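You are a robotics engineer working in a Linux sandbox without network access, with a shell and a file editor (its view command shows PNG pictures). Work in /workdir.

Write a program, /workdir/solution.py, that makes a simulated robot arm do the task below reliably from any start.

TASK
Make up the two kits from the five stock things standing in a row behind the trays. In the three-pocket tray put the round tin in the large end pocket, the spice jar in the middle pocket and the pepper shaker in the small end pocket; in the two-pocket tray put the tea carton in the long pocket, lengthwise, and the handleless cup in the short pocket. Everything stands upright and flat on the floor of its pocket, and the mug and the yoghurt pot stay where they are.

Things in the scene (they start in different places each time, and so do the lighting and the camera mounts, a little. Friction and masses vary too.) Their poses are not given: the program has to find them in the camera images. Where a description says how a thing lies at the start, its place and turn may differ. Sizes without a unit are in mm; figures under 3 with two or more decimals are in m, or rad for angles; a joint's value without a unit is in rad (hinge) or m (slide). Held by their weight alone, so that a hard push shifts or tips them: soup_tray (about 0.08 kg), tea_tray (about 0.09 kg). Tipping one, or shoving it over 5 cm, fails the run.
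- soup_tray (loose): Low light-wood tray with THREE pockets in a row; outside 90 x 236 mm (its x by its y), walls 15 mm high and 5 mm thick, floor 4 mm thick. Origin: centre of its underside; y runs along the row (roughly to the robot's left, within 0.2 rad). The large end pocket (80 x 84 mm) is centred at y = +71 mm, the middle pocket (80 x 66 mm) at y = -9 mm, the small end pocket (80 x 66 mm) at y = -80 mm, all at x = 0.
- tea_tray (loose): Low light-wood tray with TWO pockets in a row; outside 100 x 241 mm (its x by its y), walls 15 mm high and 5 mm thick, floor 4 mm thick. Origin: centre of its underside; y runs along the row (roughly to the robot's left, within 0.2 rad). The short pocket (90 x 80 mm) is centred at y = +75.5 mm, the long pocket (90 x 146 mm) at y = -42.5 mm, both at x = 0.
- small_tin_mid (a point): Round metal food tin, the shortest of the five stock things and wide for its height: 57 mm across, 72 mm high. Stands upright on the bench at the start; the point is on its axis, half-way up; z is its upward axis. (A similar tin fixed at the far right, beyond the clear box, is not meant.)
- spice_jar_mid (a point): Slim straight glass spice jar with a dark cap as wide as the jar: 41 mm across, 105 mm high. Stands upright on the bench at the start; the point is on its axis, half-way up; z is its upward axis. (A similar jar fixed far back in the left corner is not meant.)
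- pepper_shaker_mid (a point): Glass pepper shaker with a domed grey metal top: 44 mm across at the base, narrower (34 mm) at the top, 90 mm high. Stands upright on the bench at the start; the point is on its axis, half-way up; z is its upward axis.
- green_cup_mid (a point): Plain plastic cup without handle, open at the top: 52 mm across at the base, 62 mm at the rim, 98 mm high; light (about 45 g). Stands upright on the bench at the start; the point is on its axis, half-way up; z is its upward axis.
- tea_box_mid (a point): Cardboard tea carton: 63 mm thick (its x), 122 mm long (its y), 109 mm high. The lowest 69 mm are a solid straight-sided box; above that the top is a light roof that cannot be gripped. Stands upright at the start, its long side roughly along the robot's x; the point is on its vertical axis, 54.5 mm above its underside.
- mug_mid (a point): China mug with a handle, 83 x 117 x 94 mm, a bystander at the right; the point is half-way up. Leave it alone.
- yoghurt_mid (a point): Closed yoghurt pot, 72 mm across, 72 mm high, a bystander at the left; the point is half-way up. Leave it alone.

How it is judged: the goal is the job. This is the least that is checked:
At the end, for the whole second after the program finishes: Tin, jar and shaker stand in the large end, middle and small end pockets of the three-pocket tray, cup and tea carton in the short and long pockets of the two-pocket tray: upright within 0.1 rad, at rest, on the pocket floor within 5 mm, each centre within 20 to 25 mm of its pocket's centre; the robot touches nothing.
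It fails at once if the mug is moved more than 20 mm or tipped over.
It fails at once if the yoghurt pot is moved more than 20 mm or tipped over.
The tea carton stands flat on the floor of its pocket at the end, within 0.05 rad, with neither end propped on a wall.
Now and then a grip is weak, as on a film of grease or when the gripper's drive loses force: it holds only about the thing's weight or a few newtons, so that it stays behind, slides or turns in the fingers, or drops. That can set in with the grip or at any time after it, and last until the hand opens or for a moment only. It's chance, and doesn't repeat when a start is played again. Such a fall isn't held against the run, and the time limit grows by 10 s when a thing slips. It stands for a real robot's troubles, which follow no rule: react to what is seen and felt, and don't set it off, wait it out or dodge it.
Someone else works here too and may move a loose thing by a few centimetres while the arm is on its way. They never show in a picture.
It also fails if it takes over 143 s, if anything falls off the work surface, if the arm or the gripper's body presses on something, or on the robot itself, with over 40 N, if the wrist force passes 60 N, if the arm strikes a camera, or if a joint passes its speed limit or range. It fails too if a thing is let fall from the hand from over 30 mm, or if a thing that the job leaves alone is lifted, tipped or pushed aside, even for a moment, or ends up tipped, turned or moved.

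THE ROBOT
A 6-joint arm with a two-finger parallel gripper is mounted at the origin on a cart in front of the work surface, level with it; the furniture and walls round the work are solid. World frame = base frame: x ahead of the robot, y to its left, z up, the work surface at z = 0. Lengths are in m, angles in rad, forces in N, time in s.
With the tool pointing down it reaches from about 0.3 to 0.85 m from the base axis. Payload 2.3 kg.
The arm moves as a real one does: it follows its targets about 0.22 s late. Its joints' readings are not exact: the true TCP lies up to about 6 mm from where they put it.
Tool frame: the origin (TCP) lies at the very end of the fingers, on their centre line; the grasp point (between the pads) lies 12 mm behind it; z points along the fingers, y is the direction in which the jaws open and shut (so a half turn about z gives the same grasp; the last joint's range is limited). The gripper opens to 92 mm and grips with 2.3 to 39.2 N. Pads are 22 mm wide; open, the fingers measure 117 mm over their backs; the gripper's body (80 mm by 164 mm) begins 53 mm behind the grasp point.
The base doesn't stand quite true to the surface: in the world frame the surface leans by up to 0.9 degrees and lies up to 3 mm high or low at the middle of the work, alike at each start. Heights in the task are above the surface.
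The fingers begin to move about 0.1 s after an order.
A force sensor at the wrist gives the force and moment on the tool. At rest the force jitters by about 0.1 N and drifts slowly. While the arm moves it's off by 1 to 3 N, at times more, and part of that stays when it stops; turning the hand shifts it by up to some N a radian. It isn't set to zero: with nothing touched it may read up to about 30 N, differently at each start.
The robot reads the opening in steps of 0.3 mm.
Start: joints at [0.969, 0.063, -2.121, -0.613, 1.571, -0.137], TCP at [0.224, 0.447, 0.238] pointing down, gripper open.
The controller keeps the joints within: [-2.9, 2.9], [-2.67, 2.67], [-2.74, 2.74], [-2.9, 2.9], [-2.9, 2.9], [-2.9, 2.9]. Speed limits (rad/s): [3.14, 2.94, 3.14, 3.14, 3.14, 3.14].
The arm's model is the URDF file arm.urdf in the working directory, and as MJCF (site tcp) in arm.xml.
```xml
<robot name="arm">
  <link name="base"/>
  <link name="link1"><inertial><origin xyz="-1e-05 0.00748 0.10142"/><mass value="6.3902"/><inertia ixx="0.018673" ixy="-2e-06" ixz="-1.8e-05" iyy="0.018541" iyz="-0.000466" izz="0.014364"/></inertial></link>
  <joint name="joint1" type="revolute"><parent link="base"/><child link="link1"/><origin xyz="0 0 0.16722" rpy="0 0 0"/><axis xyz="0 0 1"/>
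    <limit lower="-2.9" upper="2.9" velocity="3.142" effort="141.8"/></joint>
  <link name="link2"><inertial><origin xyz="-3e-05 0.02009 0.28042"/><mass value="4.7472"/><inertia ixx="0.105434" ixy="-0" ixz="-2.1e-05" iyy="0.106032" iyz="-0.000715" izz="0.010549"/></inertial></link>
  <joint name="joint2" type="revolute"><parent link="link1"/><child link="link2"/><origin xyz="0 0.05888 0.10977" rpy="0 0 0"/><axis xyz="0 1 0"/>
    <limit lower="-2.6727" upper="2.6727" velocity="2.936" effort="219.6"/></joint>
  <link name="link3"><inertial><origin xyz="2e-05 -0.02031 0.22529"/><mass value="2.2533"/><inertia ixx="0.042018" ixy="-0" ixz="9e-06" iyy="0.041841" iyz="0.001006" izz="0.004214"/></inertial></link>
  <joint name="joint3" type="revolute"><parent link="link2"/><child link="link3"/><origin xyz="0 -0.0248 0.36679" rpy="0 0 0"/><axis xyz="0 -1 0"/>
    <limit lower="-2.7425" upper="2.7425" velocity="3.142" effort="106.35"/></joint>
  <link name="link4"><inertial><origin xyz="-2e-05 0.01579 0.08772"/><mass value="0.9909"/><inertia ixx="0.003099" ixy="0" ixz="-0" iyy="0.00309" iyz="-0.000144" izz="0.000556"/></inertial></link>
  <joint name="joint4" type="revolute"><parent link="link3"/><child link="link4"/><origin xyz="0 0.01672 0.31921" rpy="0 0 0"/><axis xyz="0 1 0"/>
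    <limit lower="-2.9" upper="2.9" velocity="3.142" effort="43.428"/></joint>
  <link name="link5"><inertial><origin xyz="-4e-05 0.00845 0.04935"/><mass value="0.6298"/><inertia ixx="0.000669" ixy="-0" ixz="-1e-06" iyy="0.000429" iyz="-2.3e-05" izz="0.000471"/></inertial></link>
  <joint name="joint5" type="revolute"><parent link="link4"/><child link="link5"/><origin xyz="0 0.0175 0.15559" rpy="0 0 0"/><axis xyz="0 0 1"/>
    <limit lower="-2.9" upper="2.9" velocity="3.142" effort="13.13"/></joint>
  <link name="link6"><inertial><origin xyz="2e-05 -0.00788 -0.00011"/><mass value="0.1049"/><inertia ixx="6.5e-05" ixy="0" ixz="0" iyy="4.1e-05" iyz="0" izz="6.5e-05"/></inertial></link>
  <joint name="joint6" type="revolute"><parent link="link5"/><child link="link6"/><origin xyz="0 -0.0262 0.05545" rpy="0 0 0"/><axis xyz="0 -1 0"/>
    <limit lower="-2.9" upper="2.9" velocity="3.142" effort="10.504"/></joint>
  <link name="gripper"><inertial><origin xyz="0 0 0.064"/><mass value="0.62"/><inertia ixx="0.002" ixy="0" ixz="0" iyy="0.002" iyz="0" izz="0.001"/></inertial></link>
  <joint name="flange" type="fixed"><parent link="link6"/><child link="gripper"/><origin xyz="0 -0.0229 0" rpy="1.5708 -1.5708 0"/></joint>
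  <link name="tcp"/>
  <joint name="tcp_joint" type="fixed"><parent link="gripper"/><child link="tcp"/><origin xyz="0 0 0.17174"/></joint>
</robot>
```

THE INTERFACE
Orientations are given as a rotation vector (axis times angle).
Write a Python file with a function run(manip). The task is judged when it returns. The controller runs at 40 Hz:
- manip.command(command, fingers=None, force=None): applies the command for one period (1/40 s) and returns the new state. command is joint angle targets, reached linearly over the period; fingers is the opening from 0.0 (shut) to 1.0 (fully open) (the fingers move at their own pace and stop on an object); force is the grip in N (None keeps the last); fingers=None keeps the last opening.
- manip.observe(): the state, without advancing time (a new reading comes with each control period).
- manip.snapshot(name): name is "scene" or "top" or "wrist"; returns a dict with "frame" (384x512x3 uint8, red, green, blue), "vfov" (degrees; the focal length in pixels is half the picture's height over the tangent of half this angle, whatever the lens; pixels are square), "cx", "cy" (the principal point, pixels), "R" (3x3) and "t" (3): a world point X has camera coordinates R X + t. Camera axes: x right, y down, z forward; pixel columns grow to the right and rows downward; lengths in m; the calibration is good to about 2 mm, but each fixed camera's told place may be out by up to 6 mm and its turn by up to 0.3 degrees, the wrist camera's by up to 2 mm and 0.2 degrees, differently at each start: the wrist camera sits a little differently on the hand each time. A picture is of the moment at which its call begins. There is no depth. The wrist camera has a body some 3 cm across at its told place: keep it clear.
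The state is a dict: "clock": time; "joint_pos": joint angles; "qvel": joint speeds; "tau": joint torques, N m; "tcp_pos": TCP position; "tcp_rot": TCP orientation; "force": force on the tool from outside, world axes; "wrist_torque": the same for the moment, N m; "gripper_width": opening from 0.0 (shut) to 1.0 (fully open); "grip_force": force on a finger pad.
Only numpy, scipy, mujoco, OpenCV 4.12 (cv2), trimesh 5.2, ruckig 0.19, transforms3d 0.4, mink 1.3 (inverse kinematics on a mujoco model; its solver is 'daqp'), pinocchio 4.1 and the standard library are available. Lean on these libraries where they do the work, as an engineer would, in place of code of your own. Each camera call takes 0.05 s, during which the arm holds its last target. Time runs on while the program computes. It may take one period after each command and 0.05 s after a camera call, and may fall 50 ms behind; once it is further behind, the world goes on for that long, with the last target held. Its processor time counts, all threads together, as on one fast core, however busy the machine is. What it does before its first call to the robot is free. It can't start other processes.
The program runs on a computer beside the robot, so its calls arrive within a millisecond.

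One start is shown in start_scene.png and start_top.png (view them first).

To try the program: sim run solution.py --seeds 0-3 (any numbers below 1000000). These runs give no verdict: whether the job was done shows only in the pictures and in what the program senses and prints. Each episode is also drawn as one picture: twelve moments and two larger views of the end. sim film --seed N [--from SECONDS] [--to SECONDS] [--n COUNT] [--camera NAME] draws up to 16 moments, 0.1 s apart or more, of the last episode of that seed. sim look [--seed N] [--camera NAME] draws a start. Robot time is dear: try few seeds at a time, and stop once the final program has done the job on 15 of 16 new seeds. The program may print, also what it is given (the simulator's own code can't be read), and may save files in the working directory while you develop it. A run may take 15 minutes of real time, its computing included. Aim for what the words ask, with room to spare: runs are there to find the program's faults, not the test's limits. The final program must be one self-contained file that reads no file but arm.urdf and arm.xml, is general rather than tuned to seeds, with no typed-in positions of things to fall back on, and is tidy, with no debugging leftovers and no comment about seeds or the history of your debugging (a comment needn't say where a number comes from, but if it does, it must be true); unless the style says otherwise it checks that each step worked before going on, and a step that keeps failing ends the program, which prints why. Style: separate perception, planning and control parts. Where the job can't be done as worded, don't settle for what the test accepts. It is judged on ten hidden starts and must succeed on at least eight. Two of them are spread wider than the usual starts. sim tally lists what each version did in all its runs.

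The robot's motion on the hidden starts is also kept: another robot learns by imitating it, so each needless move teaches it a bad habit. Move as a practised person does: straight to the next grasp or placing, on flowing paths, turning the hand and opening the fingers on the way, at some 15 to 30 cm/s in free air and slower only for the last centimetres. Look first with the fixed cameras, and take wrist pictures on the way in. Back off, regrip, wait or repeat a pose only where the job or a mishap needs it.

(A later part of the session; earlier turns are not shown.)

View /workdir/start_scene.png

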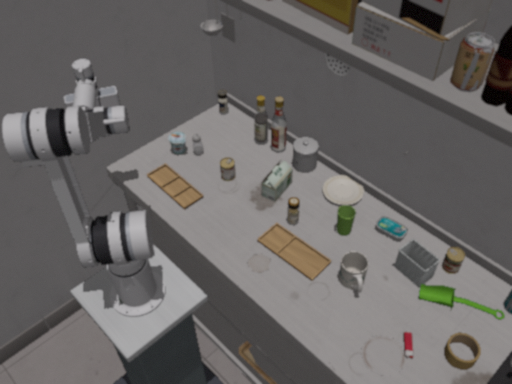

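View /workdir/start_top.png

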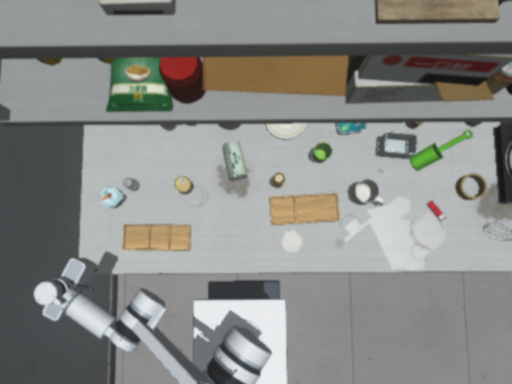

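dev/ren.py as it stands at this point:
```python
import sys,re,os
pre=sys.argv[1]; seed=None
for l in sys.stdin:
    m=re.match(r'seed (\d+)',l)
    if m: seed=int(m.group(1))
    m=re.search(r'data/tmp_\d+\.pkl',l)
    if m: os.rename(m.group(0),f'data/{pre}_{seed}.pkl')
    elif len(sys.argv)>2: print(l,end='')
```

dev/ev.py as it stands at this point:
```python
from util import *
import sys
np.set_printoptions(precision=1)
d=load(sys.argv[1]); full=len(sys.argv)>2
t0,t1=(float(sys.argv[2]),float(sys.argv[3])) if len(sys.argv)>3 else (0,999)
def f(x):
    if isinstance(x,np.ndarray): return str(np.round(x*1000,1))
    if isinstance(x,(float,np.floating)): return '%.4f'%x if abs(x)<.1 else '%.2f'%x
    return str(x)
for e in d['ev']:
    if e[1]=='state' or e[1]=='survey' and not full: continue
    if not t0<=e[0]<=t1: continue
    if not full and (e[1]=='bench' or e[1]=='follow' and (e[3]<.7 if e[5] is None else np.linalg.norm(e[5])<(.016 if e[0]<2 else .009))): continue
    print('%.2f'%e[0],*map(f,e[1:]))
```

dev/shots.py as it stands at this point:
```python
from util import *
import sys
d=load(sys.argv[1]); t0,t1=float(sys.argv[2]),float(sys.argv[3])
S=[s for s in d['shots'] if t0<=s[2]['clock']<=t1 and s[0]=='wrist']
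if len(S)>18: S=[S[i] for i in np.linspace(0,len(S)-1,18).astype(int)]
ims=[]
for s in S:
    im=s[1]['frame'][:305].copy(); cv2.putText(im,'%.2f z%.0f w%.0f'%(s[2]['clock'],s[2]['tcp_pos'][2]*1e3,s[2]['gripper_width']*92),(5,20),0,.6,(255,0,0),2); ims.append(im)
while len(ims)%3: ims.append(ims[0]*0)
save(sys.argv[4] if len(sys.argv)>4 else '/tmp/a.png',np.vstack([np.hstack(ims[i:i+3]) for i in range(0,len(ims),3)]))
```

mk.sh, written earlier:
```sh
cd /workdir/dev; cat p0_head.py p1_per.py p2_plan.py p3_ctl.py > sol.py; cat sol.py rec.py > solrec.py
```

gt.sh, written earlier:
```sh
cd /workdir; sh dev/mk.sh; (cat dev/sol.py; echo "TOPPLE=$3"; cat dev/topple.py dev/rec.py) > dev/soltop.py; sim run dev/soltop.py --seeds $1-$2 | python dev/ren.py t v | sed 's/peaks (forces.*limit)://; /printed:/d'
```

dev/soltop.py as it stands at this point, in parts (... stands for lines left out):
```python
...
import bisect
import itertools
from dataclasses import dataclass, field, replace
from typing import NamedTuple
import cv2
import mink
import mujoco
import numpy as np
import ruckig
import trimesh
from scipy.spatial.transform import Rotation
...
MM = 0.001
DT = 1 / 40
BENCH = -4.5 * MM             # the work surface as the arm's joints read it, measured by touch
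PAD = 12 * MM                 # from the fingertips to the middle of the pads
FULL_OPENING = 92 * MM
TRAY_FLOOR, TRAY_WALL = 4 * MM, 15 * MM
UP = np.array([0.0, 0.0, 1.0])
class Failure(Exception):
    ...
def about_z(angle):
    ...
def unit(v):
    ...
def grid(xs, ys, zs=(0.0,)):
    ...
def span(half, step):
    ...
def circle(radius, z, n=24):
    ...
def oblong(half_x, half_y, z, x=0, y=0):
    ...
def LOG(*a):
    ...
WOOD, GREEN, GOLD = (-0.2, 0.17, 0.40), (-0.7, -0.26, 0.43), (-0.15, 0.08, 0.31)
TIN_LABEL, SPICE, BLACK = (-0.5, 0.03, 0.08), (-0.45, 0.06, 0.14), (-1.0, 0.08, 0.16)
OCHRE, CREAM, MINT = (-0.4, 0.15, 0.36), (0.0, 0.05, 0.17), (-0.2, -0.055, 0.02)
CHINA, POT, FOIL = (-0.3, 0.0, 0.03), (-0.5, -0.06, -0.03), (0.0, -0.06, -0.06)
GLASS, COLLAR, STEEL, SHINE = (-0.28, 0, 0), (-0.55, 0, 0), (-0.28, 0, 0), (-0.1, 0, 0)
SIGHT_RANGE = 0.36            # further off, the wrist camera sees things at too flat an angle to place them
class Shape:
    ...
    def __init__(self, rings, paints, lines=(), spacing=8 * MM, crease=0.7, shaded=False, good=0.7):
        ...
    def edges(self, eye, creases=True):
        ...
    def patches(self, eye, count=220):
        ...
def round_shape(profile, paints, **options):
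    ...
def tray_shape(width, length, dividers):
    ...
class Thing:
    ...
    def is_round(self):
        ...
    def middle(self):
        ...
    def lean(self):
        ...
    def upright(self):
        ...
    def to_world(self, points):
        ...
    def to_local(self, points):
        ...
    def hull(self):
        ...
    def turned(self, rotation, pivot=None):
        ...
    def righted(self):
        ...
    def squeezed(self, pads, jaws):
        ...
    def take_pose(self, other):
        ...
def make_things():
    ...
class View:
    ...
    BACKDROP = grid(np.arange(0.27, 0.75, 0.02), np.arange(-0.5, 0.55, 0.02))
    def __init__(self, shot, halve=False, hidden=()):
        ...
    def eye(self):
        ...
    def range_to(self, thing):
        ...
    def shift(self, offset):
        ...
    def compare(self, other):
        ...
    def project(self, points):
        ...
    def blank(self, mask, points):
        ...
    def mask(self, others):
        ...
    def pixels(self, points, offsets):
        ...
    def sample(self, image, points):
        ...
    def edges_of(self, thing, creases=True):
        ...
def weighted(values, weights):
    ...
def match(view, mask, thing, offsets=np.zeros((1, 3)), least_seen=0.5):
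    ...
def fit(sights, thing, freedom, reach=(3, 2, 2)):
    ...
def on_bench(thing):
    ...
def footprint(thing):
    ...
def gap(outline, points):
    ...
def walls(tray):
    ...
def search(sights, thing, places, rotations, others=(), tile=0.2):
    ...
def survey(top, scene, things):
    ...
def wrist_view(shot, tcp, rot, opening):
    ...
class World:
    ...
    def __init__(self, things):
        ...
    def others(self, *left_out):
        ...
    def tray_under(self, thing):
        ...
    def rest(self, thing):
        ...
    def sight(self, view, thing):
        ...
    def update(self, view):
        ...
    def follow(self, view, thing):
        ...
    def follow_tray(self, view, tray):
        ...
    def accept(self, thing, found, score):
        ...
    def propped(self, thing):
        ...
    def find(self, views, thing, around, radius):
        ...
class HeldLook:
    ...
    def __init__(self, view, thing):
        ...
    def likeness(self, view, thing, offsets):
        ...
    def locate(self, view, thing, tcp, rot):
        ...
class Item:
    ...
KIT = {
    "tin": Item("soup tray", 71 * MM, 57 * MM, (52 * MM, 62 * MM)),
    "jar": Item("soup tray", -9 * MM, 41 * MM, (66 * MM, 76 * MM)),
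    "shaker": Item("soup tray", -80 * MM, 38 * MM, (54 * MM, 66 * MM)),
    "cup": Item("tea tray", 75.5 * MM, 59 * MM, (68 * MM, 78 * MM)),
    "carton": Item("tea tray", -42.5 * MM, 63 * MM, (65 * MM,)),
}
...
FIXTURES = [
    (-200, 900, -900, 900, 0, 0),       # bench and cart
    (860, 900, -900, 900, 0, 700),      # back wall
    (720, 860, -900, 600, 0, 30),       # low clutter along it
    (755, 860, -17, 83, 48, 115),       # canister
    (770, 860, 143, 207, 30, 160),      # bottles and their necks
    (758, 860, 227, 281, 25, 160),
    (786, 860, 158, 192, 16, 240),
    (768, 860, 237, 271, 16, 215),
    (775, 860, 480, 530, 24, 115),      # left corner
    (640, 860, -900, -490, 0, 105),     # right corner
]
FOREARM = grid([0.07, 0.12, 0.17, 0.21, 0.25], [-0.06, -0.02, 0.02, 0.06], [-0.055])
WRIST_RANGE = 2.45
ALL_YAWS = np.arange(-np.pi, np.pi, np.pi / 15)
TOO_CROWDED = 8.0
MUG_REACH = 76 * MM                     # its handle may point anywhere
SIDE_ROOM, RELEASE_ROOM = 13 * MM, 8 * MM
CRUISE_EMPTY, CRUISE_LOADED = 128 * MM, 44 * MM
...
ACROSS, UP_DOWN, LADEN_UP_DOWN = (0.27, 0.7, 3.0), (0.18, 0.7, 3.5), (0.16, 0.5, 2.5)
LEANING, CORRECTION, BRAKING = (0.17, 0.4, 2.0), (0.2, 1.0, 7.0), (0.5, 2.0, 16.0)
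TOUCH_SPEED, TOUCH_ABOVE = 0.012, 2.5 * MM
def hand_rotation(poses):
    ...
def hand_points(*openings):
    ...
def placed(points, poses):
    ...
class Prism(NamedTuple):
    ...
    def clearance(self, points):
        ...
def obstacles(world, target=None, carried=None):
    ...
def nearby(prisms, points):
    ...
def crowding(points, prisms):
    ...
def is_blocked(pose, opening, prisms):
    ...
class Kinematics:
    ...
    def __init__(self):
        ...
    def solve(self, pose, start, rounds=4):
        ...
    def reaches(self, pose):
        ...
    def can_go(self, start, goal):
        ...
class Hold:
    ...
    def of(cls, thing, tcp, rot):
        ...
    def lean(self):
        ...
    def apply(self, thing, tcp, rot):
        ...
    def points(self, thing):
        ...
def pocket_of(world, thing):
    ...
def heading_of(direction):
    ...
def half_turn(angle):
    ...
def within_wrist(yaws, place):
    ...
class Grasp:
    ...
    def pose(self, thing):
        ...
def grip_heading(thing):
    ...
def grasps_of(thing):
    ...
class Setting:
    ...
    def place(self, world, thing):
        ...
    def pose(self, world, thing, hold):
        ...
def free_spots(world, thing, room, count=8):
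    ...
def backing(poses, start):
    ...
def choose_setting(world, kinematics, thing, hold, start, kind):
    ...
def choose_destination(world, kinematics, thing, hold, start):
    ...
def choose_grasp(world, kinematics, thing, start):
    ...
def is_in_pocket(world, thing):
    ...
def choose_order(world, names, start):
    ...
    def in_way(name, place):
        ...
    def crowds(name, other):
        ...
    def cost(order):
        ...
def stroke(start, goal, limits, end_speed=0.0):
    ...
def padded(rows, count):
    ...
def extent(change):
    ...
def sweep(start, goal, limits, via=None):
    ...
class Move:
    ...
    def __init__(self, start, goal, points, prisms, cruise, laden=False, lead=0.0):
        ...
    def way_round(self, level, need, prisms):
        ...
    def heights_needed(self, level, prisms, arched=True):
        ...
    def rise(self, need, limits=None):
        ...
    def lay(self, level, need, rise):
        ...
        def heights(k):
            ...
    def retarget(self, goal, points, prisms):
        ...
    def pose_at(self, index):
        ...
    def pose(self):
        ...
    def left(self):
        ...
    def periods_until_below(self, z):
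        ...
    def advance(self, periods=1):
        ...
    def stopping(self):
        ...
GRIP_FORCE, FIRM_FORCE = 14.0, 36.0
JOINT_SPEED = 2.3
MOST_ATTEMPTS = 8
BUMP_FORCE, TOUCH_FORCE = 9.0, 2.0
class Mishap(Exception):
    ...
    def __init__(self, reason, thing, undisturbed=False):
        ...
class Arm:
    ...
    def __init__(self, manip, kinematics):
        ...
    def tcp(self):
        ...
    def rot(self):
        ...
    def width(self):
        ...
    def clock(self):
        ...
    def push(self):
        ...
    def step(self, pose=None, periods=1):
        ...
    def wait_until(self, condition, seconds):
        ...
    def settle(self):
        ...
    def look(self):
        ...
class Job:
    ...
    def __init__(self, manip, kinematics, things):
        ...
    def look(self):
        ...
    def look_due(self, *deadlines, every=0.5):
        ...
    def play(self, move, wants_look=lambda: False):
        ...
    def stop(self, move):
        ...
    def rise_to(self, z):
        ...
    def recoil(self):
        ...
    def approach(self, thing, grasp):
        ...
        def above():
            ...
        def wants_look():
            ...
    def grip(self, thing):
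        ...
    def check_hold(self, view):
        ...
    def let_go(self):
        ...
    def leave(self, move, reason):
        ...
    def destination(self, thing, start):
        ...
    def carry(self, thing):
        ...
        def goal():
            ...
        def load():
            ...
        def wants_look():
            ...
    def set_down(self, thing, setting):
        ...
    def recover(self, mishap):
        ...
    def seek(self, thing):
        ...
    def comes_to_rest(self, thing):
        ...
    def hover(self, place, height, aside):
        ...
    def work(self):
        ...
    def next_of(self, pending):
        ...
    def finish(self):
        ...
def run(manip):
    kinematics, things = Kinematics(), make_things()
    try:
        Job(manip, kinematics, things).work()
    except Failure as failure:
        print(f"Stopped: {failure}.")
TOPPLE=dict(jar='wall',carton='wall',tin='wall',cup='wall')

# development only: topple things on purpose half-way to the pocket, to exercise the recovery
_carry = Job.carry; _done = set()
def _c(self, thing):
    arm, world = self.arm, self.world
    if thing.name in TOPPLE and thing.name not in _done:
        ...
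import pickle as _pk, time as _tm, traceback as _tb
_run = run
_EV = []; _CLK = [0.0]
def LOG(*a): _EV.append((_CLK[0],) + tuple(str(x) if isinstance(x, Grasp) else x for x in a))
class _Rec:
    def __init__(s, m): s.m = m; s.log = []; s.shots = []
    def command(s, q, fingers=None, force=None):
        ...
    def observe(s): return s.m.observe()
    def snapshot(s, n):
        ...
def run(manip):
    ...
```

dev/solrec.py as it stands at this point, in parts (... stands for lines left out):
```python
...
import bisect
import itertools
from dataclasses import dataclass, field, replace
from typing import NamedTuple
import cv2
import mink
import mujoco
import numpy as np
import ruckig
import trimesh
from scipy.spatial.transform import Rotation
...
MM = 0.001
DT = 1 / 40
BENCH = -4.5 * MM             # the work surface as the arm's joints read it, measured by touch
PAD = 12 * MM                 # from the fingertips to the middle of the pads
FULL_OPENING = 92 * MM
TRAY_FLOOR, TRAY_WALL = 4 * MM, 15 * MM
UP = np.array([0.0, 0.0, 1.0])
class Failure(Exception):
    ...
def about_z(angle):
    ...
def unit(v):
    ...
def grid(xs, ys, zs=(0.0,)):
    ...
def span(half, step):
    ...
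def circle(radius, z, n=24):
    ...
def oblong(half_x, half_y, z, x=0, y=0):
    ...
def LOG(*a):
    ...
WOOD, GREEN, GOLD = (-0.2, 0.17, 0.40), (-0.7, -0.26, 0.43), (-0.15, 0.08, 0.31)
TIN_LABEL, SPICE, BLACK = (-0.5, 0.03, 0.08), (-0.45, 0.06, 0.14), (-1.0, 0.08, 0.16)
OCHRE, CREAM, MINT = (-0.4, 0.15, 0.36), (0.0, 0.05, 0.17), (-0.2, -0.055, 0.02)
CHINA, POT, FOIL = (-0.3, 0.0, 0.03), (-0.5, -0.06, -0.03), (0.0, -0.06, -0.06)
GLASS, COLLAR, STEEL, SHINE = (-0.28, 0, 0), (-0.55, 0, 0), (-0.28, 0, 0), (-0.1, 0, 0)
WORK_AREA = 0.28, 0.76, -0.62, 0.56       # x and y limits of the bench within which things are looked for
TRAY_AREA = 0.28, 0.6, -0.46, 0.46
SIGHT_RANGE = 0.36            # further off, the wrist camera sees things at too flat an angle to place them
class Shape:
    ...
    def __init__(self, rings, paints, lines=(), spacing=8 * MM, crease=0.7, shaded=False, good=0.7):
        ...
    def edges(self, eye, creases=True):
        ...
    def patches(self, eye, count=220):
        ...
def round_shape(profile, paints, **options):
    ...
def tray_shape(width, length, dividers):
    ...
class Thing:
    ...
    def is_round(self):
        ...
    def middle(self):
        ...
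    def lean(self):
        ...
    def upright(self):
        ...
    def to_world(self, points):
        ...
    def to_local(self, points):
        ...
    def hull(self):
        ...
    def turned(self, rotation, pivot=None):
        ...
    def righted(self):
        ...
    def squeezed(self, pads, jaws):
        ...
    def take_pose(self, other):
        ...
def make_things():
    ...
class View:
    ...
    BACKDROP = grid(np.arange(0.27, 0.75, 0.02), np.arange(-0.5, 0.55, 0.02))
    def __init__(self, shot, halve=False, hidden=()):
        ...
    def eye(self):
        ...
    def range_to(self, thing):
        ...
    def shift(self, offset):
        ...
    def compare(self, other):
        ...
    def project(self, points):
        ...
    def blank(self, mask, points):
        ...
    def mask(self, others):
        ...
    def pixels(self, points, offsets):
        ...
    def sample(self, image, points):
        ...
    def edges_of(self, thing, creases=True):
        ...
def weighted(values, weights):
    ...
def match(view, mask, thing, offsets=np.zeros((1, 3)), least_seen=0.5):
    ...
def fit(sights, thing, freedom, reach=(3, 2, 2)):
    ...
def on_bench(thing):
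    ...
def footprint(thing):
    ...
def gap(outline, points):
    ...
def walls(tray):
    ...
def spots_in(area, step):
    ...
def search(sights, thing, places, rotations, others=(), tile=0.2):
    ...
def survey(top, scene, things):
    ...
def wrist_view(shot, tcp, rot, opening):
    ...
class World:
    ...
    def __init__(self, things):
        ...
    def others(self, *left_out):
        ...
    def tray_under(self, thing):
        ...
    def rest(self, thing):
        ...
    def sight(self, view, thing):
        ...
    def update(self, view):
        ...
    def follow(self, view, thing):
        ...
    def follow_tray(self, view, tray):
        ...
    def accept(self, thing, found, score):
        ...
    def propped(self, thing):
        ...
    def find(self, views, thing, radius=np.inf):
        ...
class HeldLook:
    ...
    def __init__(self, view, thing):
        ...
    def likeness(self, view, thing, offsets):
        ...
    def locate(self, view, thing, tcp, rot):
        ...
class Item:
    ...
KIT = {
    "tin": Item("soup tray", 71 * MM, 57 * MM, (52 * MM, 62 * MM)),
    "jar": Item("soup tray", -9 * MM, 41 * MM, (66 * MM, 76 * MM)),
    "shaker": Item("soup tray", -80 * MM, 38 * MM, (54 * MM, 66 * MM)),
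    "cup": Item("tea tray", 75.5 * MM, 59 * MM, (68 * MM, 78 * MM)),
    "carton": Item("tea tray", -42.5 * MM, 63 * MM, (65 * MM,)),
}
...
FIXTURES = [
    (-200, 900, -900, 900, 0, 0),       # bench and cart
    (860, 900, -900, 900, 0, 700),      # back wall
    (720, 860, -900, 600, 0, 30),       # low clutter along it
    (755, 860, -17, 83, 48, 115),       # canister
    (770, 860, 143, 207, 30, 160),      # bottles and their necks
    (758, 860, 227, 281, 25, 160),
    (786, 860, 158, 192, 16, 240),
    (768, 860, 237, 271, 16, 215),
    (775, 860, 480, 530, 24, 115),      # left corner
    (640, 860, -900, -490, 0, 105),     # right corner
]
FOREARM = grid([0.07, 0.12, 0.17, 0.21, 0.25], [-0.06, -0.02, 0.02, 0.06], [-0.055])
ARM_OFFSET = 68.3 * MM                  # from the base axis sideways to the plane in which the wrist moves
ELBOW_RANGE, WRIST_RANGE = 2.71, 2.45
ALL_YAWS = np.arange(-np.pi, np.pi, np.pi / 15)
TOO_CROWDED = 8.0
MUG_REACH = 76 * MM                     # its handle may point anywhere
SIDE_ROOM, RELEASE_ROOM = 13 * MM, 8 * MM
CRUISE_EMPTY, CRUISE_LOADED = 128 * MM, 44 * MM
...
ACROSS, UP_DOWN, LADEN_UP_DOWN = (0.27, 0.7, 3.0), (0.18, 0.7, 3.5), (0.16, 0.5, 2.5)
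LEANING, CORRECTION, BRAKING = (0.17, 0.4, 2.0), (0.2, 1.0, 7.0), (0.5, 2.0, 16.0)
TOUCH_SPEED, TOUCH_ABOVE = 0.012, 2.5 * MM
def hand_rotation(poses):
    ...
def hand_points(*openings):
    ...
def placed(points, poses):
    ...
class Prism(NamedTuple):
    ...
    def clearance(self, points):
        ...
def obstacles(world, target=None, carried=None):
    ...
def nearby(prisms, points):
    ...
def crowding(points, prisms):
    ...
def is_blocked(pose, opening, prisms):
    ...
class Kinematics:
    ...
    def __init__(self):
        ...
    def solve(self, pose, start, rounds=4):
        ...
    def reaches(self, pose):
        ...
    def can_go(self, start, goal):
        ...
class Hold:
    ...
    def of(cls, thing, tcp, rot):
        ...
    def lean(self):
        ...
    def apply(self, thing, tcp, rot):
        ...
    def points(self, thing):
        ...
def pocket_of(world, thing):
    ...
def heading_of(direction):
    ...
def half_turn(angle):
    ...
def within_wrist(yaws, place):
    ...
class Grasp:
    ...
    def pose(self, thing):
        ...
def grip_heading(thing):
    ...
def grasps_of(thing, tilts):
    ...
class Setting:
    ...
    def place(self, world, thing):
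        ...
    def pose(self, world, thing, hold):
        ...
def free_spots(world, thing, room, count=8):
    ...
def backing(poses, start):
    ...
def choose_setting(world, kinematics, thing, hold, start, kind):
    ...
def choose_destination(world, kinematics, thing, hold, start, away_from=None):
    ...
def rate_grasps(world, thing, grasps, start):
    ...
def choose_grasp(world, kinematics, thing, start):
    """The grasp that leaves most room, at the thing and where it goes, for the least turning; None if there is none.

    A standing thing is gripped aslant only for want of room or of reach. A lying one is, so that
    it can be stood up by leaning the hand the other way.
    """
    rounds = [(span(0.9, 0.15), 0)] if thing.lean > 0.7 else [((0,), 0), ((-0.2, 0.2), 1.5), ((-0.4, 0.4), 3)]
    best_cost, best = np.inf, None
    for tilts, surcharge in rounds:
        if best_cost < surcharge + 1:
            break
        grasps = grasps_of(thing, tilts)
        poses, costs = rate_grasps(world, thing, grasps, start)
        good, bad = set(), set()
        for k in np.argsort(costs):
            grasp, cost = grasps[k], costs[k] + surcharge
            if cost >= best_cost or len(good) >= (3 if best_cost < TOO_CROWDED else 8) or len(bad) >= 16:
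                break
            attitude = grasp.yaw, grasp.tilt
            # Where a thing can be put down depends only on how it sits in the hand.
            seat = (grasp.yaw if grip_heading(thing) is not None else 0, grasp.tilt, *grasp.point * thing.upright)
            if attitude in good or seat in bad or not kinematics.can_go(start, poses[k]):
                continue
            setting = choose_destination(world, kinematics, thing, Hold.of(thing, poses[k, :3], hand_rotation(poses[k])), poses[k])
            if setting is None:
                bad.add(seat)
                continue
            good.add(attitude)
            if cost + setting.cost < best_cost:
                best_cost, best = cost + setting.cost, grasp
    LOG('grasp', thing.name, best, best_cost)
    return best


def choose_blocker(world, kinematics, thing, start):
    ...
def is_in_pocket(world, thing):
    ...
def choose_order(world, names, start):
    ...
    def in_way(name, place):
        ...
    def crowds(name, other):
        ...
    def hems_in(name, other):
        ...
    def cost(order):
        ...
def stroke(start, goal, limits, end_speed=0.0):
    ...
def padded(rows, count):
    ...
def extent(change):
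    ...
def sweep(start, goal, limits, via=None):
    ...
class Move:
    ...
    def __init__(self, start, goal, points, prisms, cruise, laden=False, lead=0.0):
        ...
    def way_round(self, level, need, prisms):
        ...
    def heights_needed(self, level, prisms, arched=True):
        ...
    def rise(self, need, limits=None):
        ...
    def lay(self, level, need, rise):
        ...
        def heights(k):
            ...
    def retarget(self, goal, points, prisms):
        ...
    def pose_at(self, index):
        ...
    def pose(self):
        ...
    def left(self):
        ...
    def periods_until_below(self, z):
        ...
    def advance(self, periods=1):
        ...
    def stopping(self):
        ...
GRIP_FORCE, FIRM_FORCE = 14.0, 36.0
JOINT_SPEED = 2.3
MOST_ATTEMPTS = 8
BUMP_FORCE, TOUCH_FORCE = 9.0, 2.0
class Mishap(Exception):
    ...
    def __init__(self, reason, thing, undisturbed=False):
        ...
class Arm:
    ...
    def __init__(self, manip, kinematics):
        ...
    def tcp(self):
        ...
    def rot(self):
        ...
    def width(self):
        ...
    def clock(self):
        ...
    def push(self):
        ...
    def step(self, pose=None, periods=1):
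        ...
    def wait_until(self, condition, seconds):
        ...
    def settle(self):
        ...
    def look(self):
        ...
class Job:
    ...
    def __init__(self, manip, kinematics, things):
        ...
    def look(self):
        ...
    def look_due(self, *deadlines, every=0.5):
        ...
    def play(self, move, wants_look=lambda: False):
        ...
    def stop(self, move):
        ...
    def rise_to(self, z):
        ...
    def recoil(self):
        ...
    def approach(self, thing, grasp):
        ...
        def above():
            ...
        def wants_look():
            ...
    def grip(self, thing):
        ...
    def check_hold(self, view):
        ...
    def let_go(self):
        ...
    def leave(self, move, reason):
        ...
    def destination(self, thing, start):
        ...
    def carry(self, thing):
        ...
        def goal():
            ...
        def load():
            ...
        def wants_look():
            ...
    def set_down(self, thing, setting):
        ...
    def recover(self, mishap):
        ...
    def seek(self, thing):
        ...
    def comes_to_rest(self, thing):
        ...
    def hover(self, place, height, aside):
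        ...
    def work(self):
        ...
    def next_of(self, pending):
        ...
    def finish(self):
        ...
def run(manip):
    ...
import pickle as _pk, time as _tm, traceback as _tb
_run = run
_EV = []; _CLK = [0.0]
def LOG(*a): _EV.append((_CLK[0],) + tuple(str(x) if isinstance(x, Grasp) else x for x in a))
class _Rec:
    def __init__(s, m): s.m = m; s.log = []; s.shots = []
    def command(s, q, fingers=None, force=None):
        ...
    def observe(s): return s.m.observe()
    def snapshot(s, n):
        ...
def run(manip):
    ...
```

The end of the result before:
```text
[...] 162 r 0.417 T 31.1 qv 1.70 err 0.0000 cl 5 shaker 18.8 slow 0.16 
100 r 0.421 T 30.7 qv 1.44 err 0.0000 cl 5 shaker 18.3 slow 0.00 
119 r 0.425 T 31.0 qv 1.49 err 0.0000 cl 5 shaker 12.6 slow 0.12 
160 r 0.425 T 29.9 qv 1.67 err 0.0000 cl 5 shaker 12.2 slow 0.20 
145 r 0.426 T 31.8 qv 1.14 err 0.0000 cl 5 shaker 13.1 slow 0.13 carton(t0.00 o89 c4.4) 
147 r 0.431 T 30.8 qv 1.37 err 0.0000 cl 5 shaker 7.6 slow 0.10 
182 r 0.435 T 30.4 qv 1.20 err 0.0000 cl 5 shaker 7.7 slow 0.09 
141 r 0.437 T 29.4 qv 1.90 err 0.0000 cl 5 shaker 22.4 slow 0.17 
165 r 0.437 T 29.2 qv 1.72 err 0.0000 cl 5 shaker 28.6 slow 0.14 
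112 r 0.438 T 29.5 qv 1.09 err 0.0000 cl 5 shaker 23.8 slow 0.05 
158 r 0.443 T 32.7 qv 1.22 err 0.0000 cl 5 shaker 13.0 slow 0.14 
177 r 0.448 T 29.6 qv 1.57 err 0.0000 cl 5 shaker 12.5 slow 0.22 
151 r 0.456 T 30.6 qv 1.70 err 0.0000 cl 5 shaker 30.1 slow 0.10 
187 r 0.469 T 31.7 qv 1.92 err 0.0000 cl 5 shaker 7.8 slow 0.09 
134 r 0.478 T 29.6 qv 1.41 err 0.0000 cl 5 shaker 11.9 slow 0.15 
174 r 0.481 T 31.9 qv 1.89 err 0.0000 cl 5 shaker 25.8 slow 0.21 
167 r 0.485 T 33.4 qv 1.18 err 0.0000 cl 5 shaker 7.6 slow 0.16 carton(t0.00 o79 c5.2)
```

```bash
cd /workdir && export OPENBLAS_NUM_THREADS=1; sh dev/mk.sh; sed 's/\[((0,), 0), ((-0.2, 0.2), 1.5), ((-0.4, 0.4), 3)\]/[((-0.2, 0.2), 1.5), ((-0.4, 0.4), 3)]/' dev/solrec.py > dev/soltilt.py; sim run dev/soltilt.py --seeds 22-22 | python dev/ren.py t v; cd dev; python ev.py t_22 | grep -v "follow\|survey" | awk '!($2=="hold" && $4>0.6 && $0 ~ /\[0\. 0\. 0\.\]/)' | cut -c1-180; sh gt.sh 20 21 "dict(jar='wall',carton='wall',tin='wall',cup='wall')"
```

```text
seed 22: ran (36.06 s, 1.21 s of it while the program computed)
  peaks (forces smoothed over 0.04 s; joint_speed as a share of its limit): {'wrist_N': 14.02, 'joint_speed': 0.44}
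  printed:
    Both kits are made up.
seed 22 drawn, picture: /workdir/pics/film_60_22.png
1 run
0.00 grasp shaker Grasp(point=array([0.   , 0.   , 0.054]), yaw=np.float64(0.8377580409572756), tilt=0.2, opening=0.064, cost=0.0) 2.09
0.00 approach shaker
3.70 grip shaker 0.0371 14.62 [ 0.9 -0.4  1.6]
8.13 touch shaker 0.0002 [ -77.3  665.3 5976.3]
8.38 grasp jar Grasp(point=array([0.   , 0.   , 0.066]), yaw=np.float64(0.20943951023931695), tilt=0.2, opening=0.067, cost=0.0) 1.91
8.38 approach jar
11.01 grip jar 0.0405 14.07 [ 0.2 -0.3  1.5]
13.93 touch jar -0.0002 [-334.6  253.3 3553.2]
14.18 grasp tin Grasp(point=array([0.   , 0.   , 0.052]), yaw=np.float64(0.4188790204786368), tilt=-0.2, opening=0.083, cost=0.0) 2.37
14.18 approach tin
17.33 grip tin 0.0571 14.02 [ 0.3 -0.2  1.3]
20.56 touch tin 0.0004 [-1428.6  1806.7  7991.6]
20.81 grasp carton Grasp(point=array([0.   , 0.   , 0.065]), yaw=np.float64(0.4151271809921844), tilt=-0.2, opening=0.089, cost=np.float64(0.0)) 2.95
20.81 approach carton
23.71 grip carton 0.0631 14.00 [ 0.4 -0.2  1.8]
26.53 touch carton -0.0001 [-3641.6  -609.2 14597.2]
26.78 grasp cup Grasp(point=array([0.   , 0.   , 0.068]), yaw=np.float64(1.8849555921538719), tilt=0.2, opening=0.085, cost=0.0) 2.46
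26.78 approach cup
29.76 grip cup 0.0584 14.21 [0.4 0.  1.7]
32.91 touch cup -0.0044 [ 395.7  -24.5 -256.1]
34.28 final tin [ 0.8  0.5 -0. ]
34.28 final jar [ 0.6 -1.7 -0. ]
34.28 final shaker [-1.1 -0.6 -0. ]
34.28 final cup [-0.   4.1 -0. ]
34.28 final carton [ 1.3 -1.1 -0. ]
seed 20: ran (97.42 s, 3.39 s of it while the program computed)
   {'wrist_N': 14.14, 'joint_speed': 0.56}; upsets: ['small_tin was moved 26 mm at 12.5 s']
    6.2 s: TEST toppled carton.
    24.5 s: TEST toppled cup.
    33.9 s: TEST toppled jar.
    59.2 s: TEST toppled tin.
    61.0 s: the fingers did not close on the tin.
    Both kits are made up.
seed 21: ran (97.26 s, 3.46 s of it while the program computed)
   {'wrist_N': 40.58, 'joint_speed': 0.62}
    7.4 s: TEST toppled jar.
    25.6 s: TEST toppled carton.
    35.9 s: TEST toppled cup.
    50.2 s: TEST toppled tin.
    51.6 s: the hand met something.
    81.8 s: the cup does not stand in its pocket.
    Both kits are made up.
seed 20 drawn, picture: /workdir/pics/film_62_20.png
seed 21 drawn, picture: /workdir/pics/film_62_21.png
2 run
```

View /workdir/pics/film_62_20.png

View /workdir/pics/film_62_21.png

```bash
cd /workdir/dev && export OPENBLAS_NUM_THREADS=1; for r in t_20 t_21; do python ev.py $r | grep -v "follow\|survey\|cand" | awk '!($2=="hold" && $4>0.6 && $0 ~ /\[0\. 0\. 0\.\]/)' | cut -c1-200; echo; done; python ev.py t_22 29 34 | cut -c1-150; python shots.py t_21 49 53 /tmp/b.png
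```

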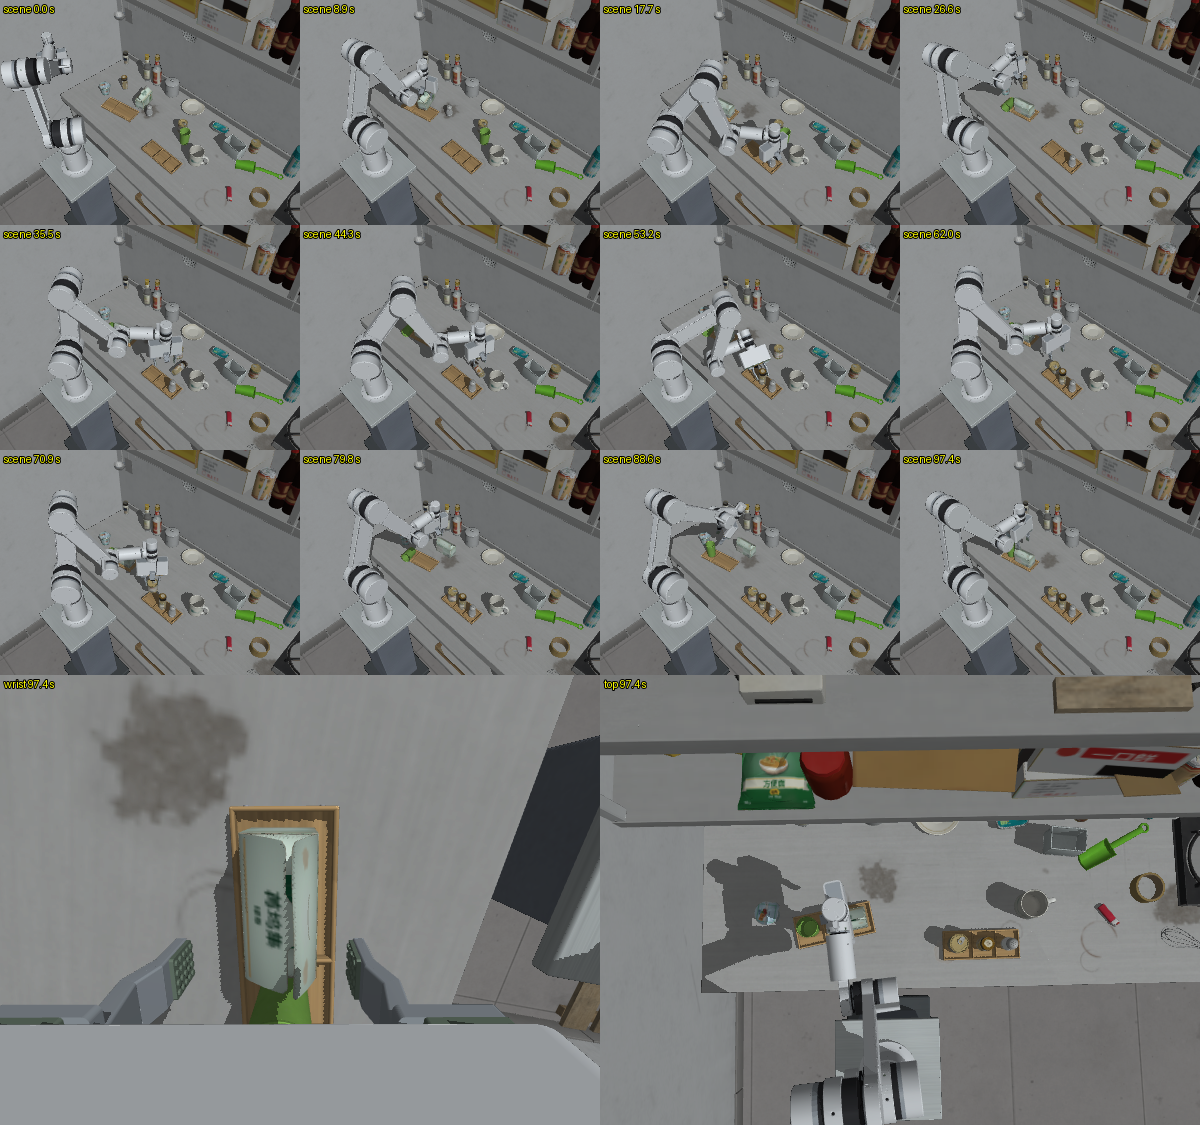

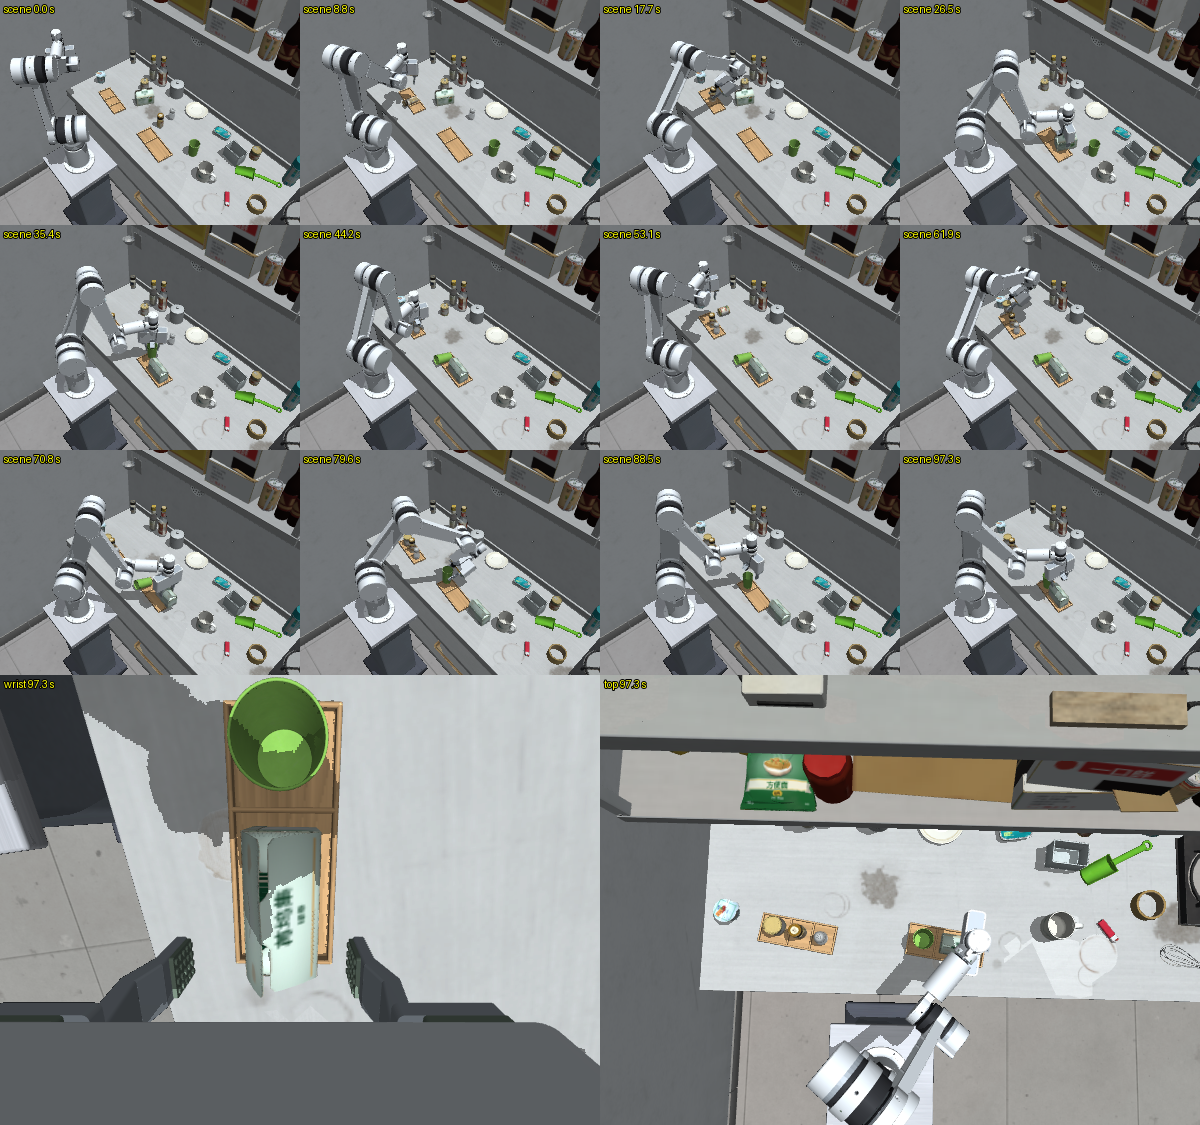

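```text
0.00 grasp carton Grasp(point=array([0.   , 0.   , 0.065]), yaw=np.float64(0.2973758692931857), tilt=0, opening=0.089, cost=np.float64(0.0)) 1.06
0.00 approach carton
4.08 grip carton 0.0631 13.96 [ 0.7 -0.7  1.9]
6.25 MISHAP TEST toppled carton
6.25 grasp carton Grasp(point=array([0.   , 0.   , 0.065]), yaw=np.float64(0.2858674510255472), tilt=0, opening=0.089, cost=np.float64(0.0)) 0.74
6.25 approach carton
7.97 grip carton 0.0633 13.96 [0.5 0.  1.5]
10.65 touch carton -0.0001 [-379.9  944.4 3098.7]
10.90 grasp shaker Grasp(point=array([0.   , 0.   , 0.054]), yaw=np.float64(1.4660765716752335), tilt=0, opening=0.064, cost=0.0) 1.16
10.90 approach shaker
14.15 grip shaker 0.0371 13.84 [ 0.7 -0.1  1.8]
17.50 touch shaker -0.0007 [-1247.9  -624.7  4843. ]
17.75 grasp cup Grasp(point=array([0.   , 0.   , 0.068]), yaw=np.float64(1.466076571675234), tilt=0, opening=0.085, cost=0.0) 0.87
17.75 approach cup
20.27 grip cup 0.0584 14.35 [ 0.1 -0.2  1.5]
24.52 MISHAP TEST toppled cup
27.15 grasp cup None inf
27.15 grasp jar Grasp(point=array([0.   , 0.   , 0.066]), yaw=np.float64(1.6755160819145531), tilt=0, opening=0.067, cost=0.0) 0.79
27.15 approach jar
29.90 grip jar 0.0405 14.10 [0.2 0.2 1. ]
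33.92 MISHAP TEST toppled jar
36.45 grasp cup None inf
36.45 grasp jar Grasp(point=array([2.27429242e-06, 5.99812905e-03, 4.71001912e-02]), yaw=np.float64(-0.0053852677174489605), tilt=np.float64(0.0), opening=0.067, cost=1.0) 24.58
36.45 approach jar
39.31 grip jar 0.0405 14.06 [ 0.5 -0.4  1.8]
43.09 touch jar -0.0008 [-143.5  143.1 2528.7]
43.34 grasp cup None inf
43.34 grasp jar Grasp(point=array([-7.66406631e-07,  1.99999958e-03,  5.77489617e-02]), yaw=np.float64(1.256638139831919), tilt=np.float64(0.6), opening=0.067, cost=0.2) 5.05
43.34 approach jar
46.00 grip jar 0.0407 14.05 [ 0.4 -0.3  1.7]
52.75 touch jar -0.0010 [-646.1  221.5 2194.2]
53.00 grasp cup None inf
53.00 grasp tin Grasp(point=array([0.   , 0.   , 0.052]), yaw=np.float64(-1.6755160819145574), tilt=0, opening=0.083, cost=0.0) 0.10
53.00 approach tin
56.88 grip tin 0.0571 14.02 [ 0.3 -0.1  1.6]
59.23 MISHAP TEST toppled tin
59.23 grasp cup None inf
59.23 grasp tin Grasp(point=array([0.   , 0.   , 0.052]), yaw=np.float64(-1.6755160819145574), tilt=0, opening=0.083, cost=0.0) 0.0000
59.23 approach tin
60.98 grip tin 0.0680 11.34 [ 0.7 -0.2  0.7]
60.98 MISHAP the fingers did not close on the tin
63.52 grasp cup None inf
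63.52 grasp tin Grasp(point=array([0.   , 0.   , 0.062]), yaw=np.float64(0.011124857649785325), tilt=0, opening=0.07300000000000001, cost=0.9) 4.25
63.52 approach tin
66.80 grip tin 0.0576 13.86 [-0.4 -0.5  0.7]
68.45 hold tin 0.82 [0.8 0.  5.9] -0.15 0.0571 14.00 [ 366.9 -222.6  100.2]
71.95 touch tin -0.0005 [ 207.8  798.1 3132.1]
72.20 grasp cup None inf
72.20 grasp cup Grasp(point=array([-3.55534399e-05,  1.99310457e-03,  5.40620807e-02]), yaw=np.float64(0.4713898064667593), tilt=np.float64(-0.3), opening=0.085, cost=0.2) 3.71
72.20 grasp carton Grasp(point=array([0.   , 0.   , 0.065]), yaw=np.float64(1.732998455534547), tilt=0, opening=0.089, cost=np.float64(0.0)) 0.37
72.20 approach carton
75.35 grip carton 0.0631 14.00 [ 0.2 -0.2  0.7]
78.03 touch carton 0.0002 [-3337.8   -24.3 10683.1]
78.28 grasp cup Grasp(point=array([-0.00015563,  0.00582555,  0.05532783]), yaw=np.float64(0.43882488163513184), tilt=np.float64(-0.44999999999999996), opening=0.085, cost=0.6) 3.79
78.28 approach cup
81.88 grip cup 0.0574 13.97 [ 0.8 -0.1  1.8]
86.75 touch cup -0.0007 [ 585.9 -585.2 3330.2]
87.03 grasp carton Grasp(point=array([0.   , 0.   , 0.065]), yaw=np.float64(-1.4527707766369604), tilt=0, opening=0.089, cost=np.float64(0.0)) 1.03
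87.03 approach carton
91.03 grip carton 0.0631 14.01 [ 0.4 -0.   1.5]
93.60 touch carton -0.0002 [-3740.5  -460.6  8715.3]
94.95 final tin [ 5.6  6.4 -0. ]
94.95 final jar [ 0.9  4.7 -0. ]
94.95 final shaker [-0.9 -1.8 -0. ]
94.95 final cup [ 3.4 -2.   0. ]
94.95 final carton [ 2.4  0.4 -0. ]

0.00 grasp jar Grasp(point=array([0.   , 0.   , 0.066]), yaw=np.float64(0.8377580409572754), tilt=0, opening=0.067, cost=0.0) 0.11
0.00 approach jar
2.90 replan jar False
2.90 grasp jar Grasp(point=array([0.   , 0.   , 0.066]), yaw=np.float64(0.8377580409572749), tilt=0, opening=0.067, cost=0.0) 0.0000
4.33 grip jar 0.0405 14.10 [ 0.4 -0.7  1.8]
7.40 MISHAP TEST toppled jar
9.95 grasp jar Grasp(point=array([-1.14418927e-06,  1.99911597e-03,  4.73094478e-02]), yaw=np.float64(-0.022884790670247956), tilt=np.float64(-0.44999999999999996), opening=0.067, cost=0.6000000000000
9.95 approach jar
13.05 grip jar 0.0405 14.09 [0.5 0.  1.6]
18.27 touch jar -0.0007 [-1101.7   -16.4  5824.7]
18.52 grasp carton Grasp(point=array([0.   , 0.   , 0.065]), yaw=np.float64(-0.4267294246507034), tilt=0, opening=0.089, cost=np.float64(0.0)) 1.25
18.52 approach carton
22.52 grip carton 0.0631 13.99 [ 0.5 -0.2  1.7]
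25.65 MISHAP TEST toppled carton
25.65 grasp carton Grasp(point=array([0.   , 0.   , 0.065]), yaw=np.float64(-0.4512998392305424), tilt=0, opening=0.089, cost=np.float64(0.0)) 0.94
25.65 approach carton
26.65 grip carton 0.0631 13.99 [ 0.2 -0.2  0.9]
29.93 touch carton -0.0047 [-392.5   58.4  235.6]
30.18 grasp cup Grasp(point=array([0.   , 0.   , 0.068]), yaw=np.float64(0.8377580409572756), tilt=0, opening=0.085, cost=0.0) 0.99
30.18 approach cup
32.85 grip cup 0.0584 14.11 [ 0.3 -0.4  1.7]
35.85 MISHAP TEST toppled cup
39.08 grasp cup None inf
39.08 grasp shaker Grasp(point=array([0.   , 0.   , 0.054]), yaw=np.float64(1.0471975511965947), tilt=0, opening=0.064, cost=0.0) 0.30
39.08 approach shaker
41.38 grip shaker 0.0369 9.77 [ 0.6 -0.   1.8]
44.70 touch shaker -0.0006 [-1207.5   263.3  5146.1]
44.98 grasp cup None inf
44.98 grasp tin Grasp(point=array([0.   , 0.   , 0.052]), yaw=np.float64(1.0471975511965947), tilt=0, opening=0.083, cost=0.0) 1.05
44.98 approach tin
47.67 grip tin 0.0571 14.02 [0.3 0.1 1.7]
50.17 MISHAP TEST toppled tin
50.17 grasp cup None inf
50.17 grasp tin Grasp(point=array([0.   , 0.   , 0.052]), yaw=np.float64(1.2566370614359137), tilt=0, opening=0.083, cost=0.0) 0.96
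50.17 approach tin
51.58 MISHAP the hand met something
54.42 grasp cup None inf
54.42 grasp tin Grasp(point=array([-4.98505857e-07,  1.99953889e-03,  3.95570586e-02]), yaw=np.float64(-0.2537397203247173), tilt=np.float64(-0.44999999999999996), opening=0.083, cost=0.2) 6.26
54.42 approach tin
58.17 grip tin 0.0574 13.89 [0.4 0.  0.5]
63.14 touch tin 0.0064 [-1067.1 -2162.1  9825.5]
63.39 grasp cup None inf
63.39 grasp cup Grasp(point=array([-3.20731235e-05,  1.99965088e-03,  4.40808251e-02]), yaw=np.float64(-0.1639766673890239), tilt=np.float64(-0.15), opening=0.085, cost=0.6000000000000001) 19.15
63.39 grasp carton Grasp(point=array([0.   , 0.   , 0.065]), yaw=np.float64(-1.738372296191222), tilt=0, opening=0.089, cost=np.float64(0.0)) 1.13
63.39 approach carton
69.63 grip carton 0.0631 14.01 [ 0.7 -0.5  1.9]
72.18 touch carton -0.0004 [-1125.1   524.8  6600.1]
72.43 grasp cup Grasp(point=array([-5.09313157e-05,  1.99738039e-03,  5.39887558e-02]), yaw=np.float64(-0.2946010654665376), tilt=np.float64(-0.3), opening=0.085, cost=0.2) 3.98
72.43 approach cup
76.18 grip cup 0.0568 13.99 [ 0.5 -0.1  1.5]
77.66 hold cup 0.85 [ 0.2  0.  -8. ] -1.18 0.0568 13.98 [ 386.4 -105.6  117.9]
80.66 touch cup 0.0059 [-736.  -115.7 3139.6]
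80.93 grasp carton Grasp(point=array([0.   , 0.   , 0.065]), yaw=np.float64(1.4714141601044164), tilt=0, opening=0.089, cost=np.float64(0.0)) 1.49
80.93 approach carton
81.83 MISHAP the cup does not stand in its pocket
82.01 grasp cup Grasp(point=array([0.   , 0.   , 0.068]), yaw=np.float64(-0.2094395102393215), tilt=0, opening=0.085, cost=0.0) 0.0133
82.01 approach cup
85.18 grip cup 0.0586 14.06 [ 0.9 -0.1  1.9]
87.21 touch cup -0.0000 [1246.2  533.2 4332. ]
87.46 grasp carton Grasp(point=array([0.   , 0.   , 0.065]), yaw=np.float64(1.4714141601044164), tilt=0, opening=0.089, cost=np.float64(0.0)) 1.44
87.46 approach carton
91.03 grip carton 0.0631 13.99 [ 0.5 -0.6  1.7]
93.46 touch carton 0.0004 [-2114.6  2039.4 13626.3]
94.81 final tin [-5.2  2.9 -0. ]
94.81 final jar [-2.8  4.4 -0. ]
94.81 final shaker [-6.8 12.8 -0. ]
94.81 final cup [ 1.8 -1.1 -0. ]
94.81 final carton [ 2.1  0.8 -0. ]

29.21 follow cup 0.85 1.07 [ 0.8 -2.   0. ] [675.  202.9  -4.5]
29.76 grip cup 0.0584 14.21 [0.4 0.  1.7]
30.28 hold cup 0.92 [0. 0. 0.] -0.20 0.0581 13.99 [675.4 200.5  60. ]
30.78 hold cup 0.93 [0. 0. 0.] -0.20 0.0581 13.99 [665.  201.8 116.5]
30.78 follow tea tray 0.42 1.00 [0.2 0.4 0. ] [435.4 141.   -4.5]
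31.28 hold cup 0.93 [0. 0. 0.] -0.20 0.0581 13.99 [554.3 208.8 120.8]
31.28 follow carton 0.60 0.53 [ 1.4 -0.7 -0. ] [441.6  97.8  -0.5]
31.28 follow tea tray 0.74 0.93 [ 0.7 -1.3  0. ] [435.6 141.4  -4.5]
31.61 hold cup 0.89 [0. 0. 0.] -0.20 0.0581 13.99 [472.1 213.4 117.5]
31.61 follow tea tray 0.56 0.89 [ 1.6 -0.2  0. ] [436.3 140.1  -4.5]
31.81 hold cup 0.89 [0. 0. 0.] -0.20 0.0581 13.99 [440.1 214.5 100.7]
31.81 follow tea tray 0.49 0.97 [-0.2 -0.1  0. ] [437.9 139.9  -4.5]
32.91 touch cup -0.0044 [ 395.7  -24.5 -256.1]
32.93 hold cup 0.86 [0. 0. 0.] -0.20 0.0576 13.97 [427.4 214.3  52.7]
32.93 follow tea tray 0.43 1.00 [-0.3  0.   0. ] [437.7 139.8  -4.5]
```

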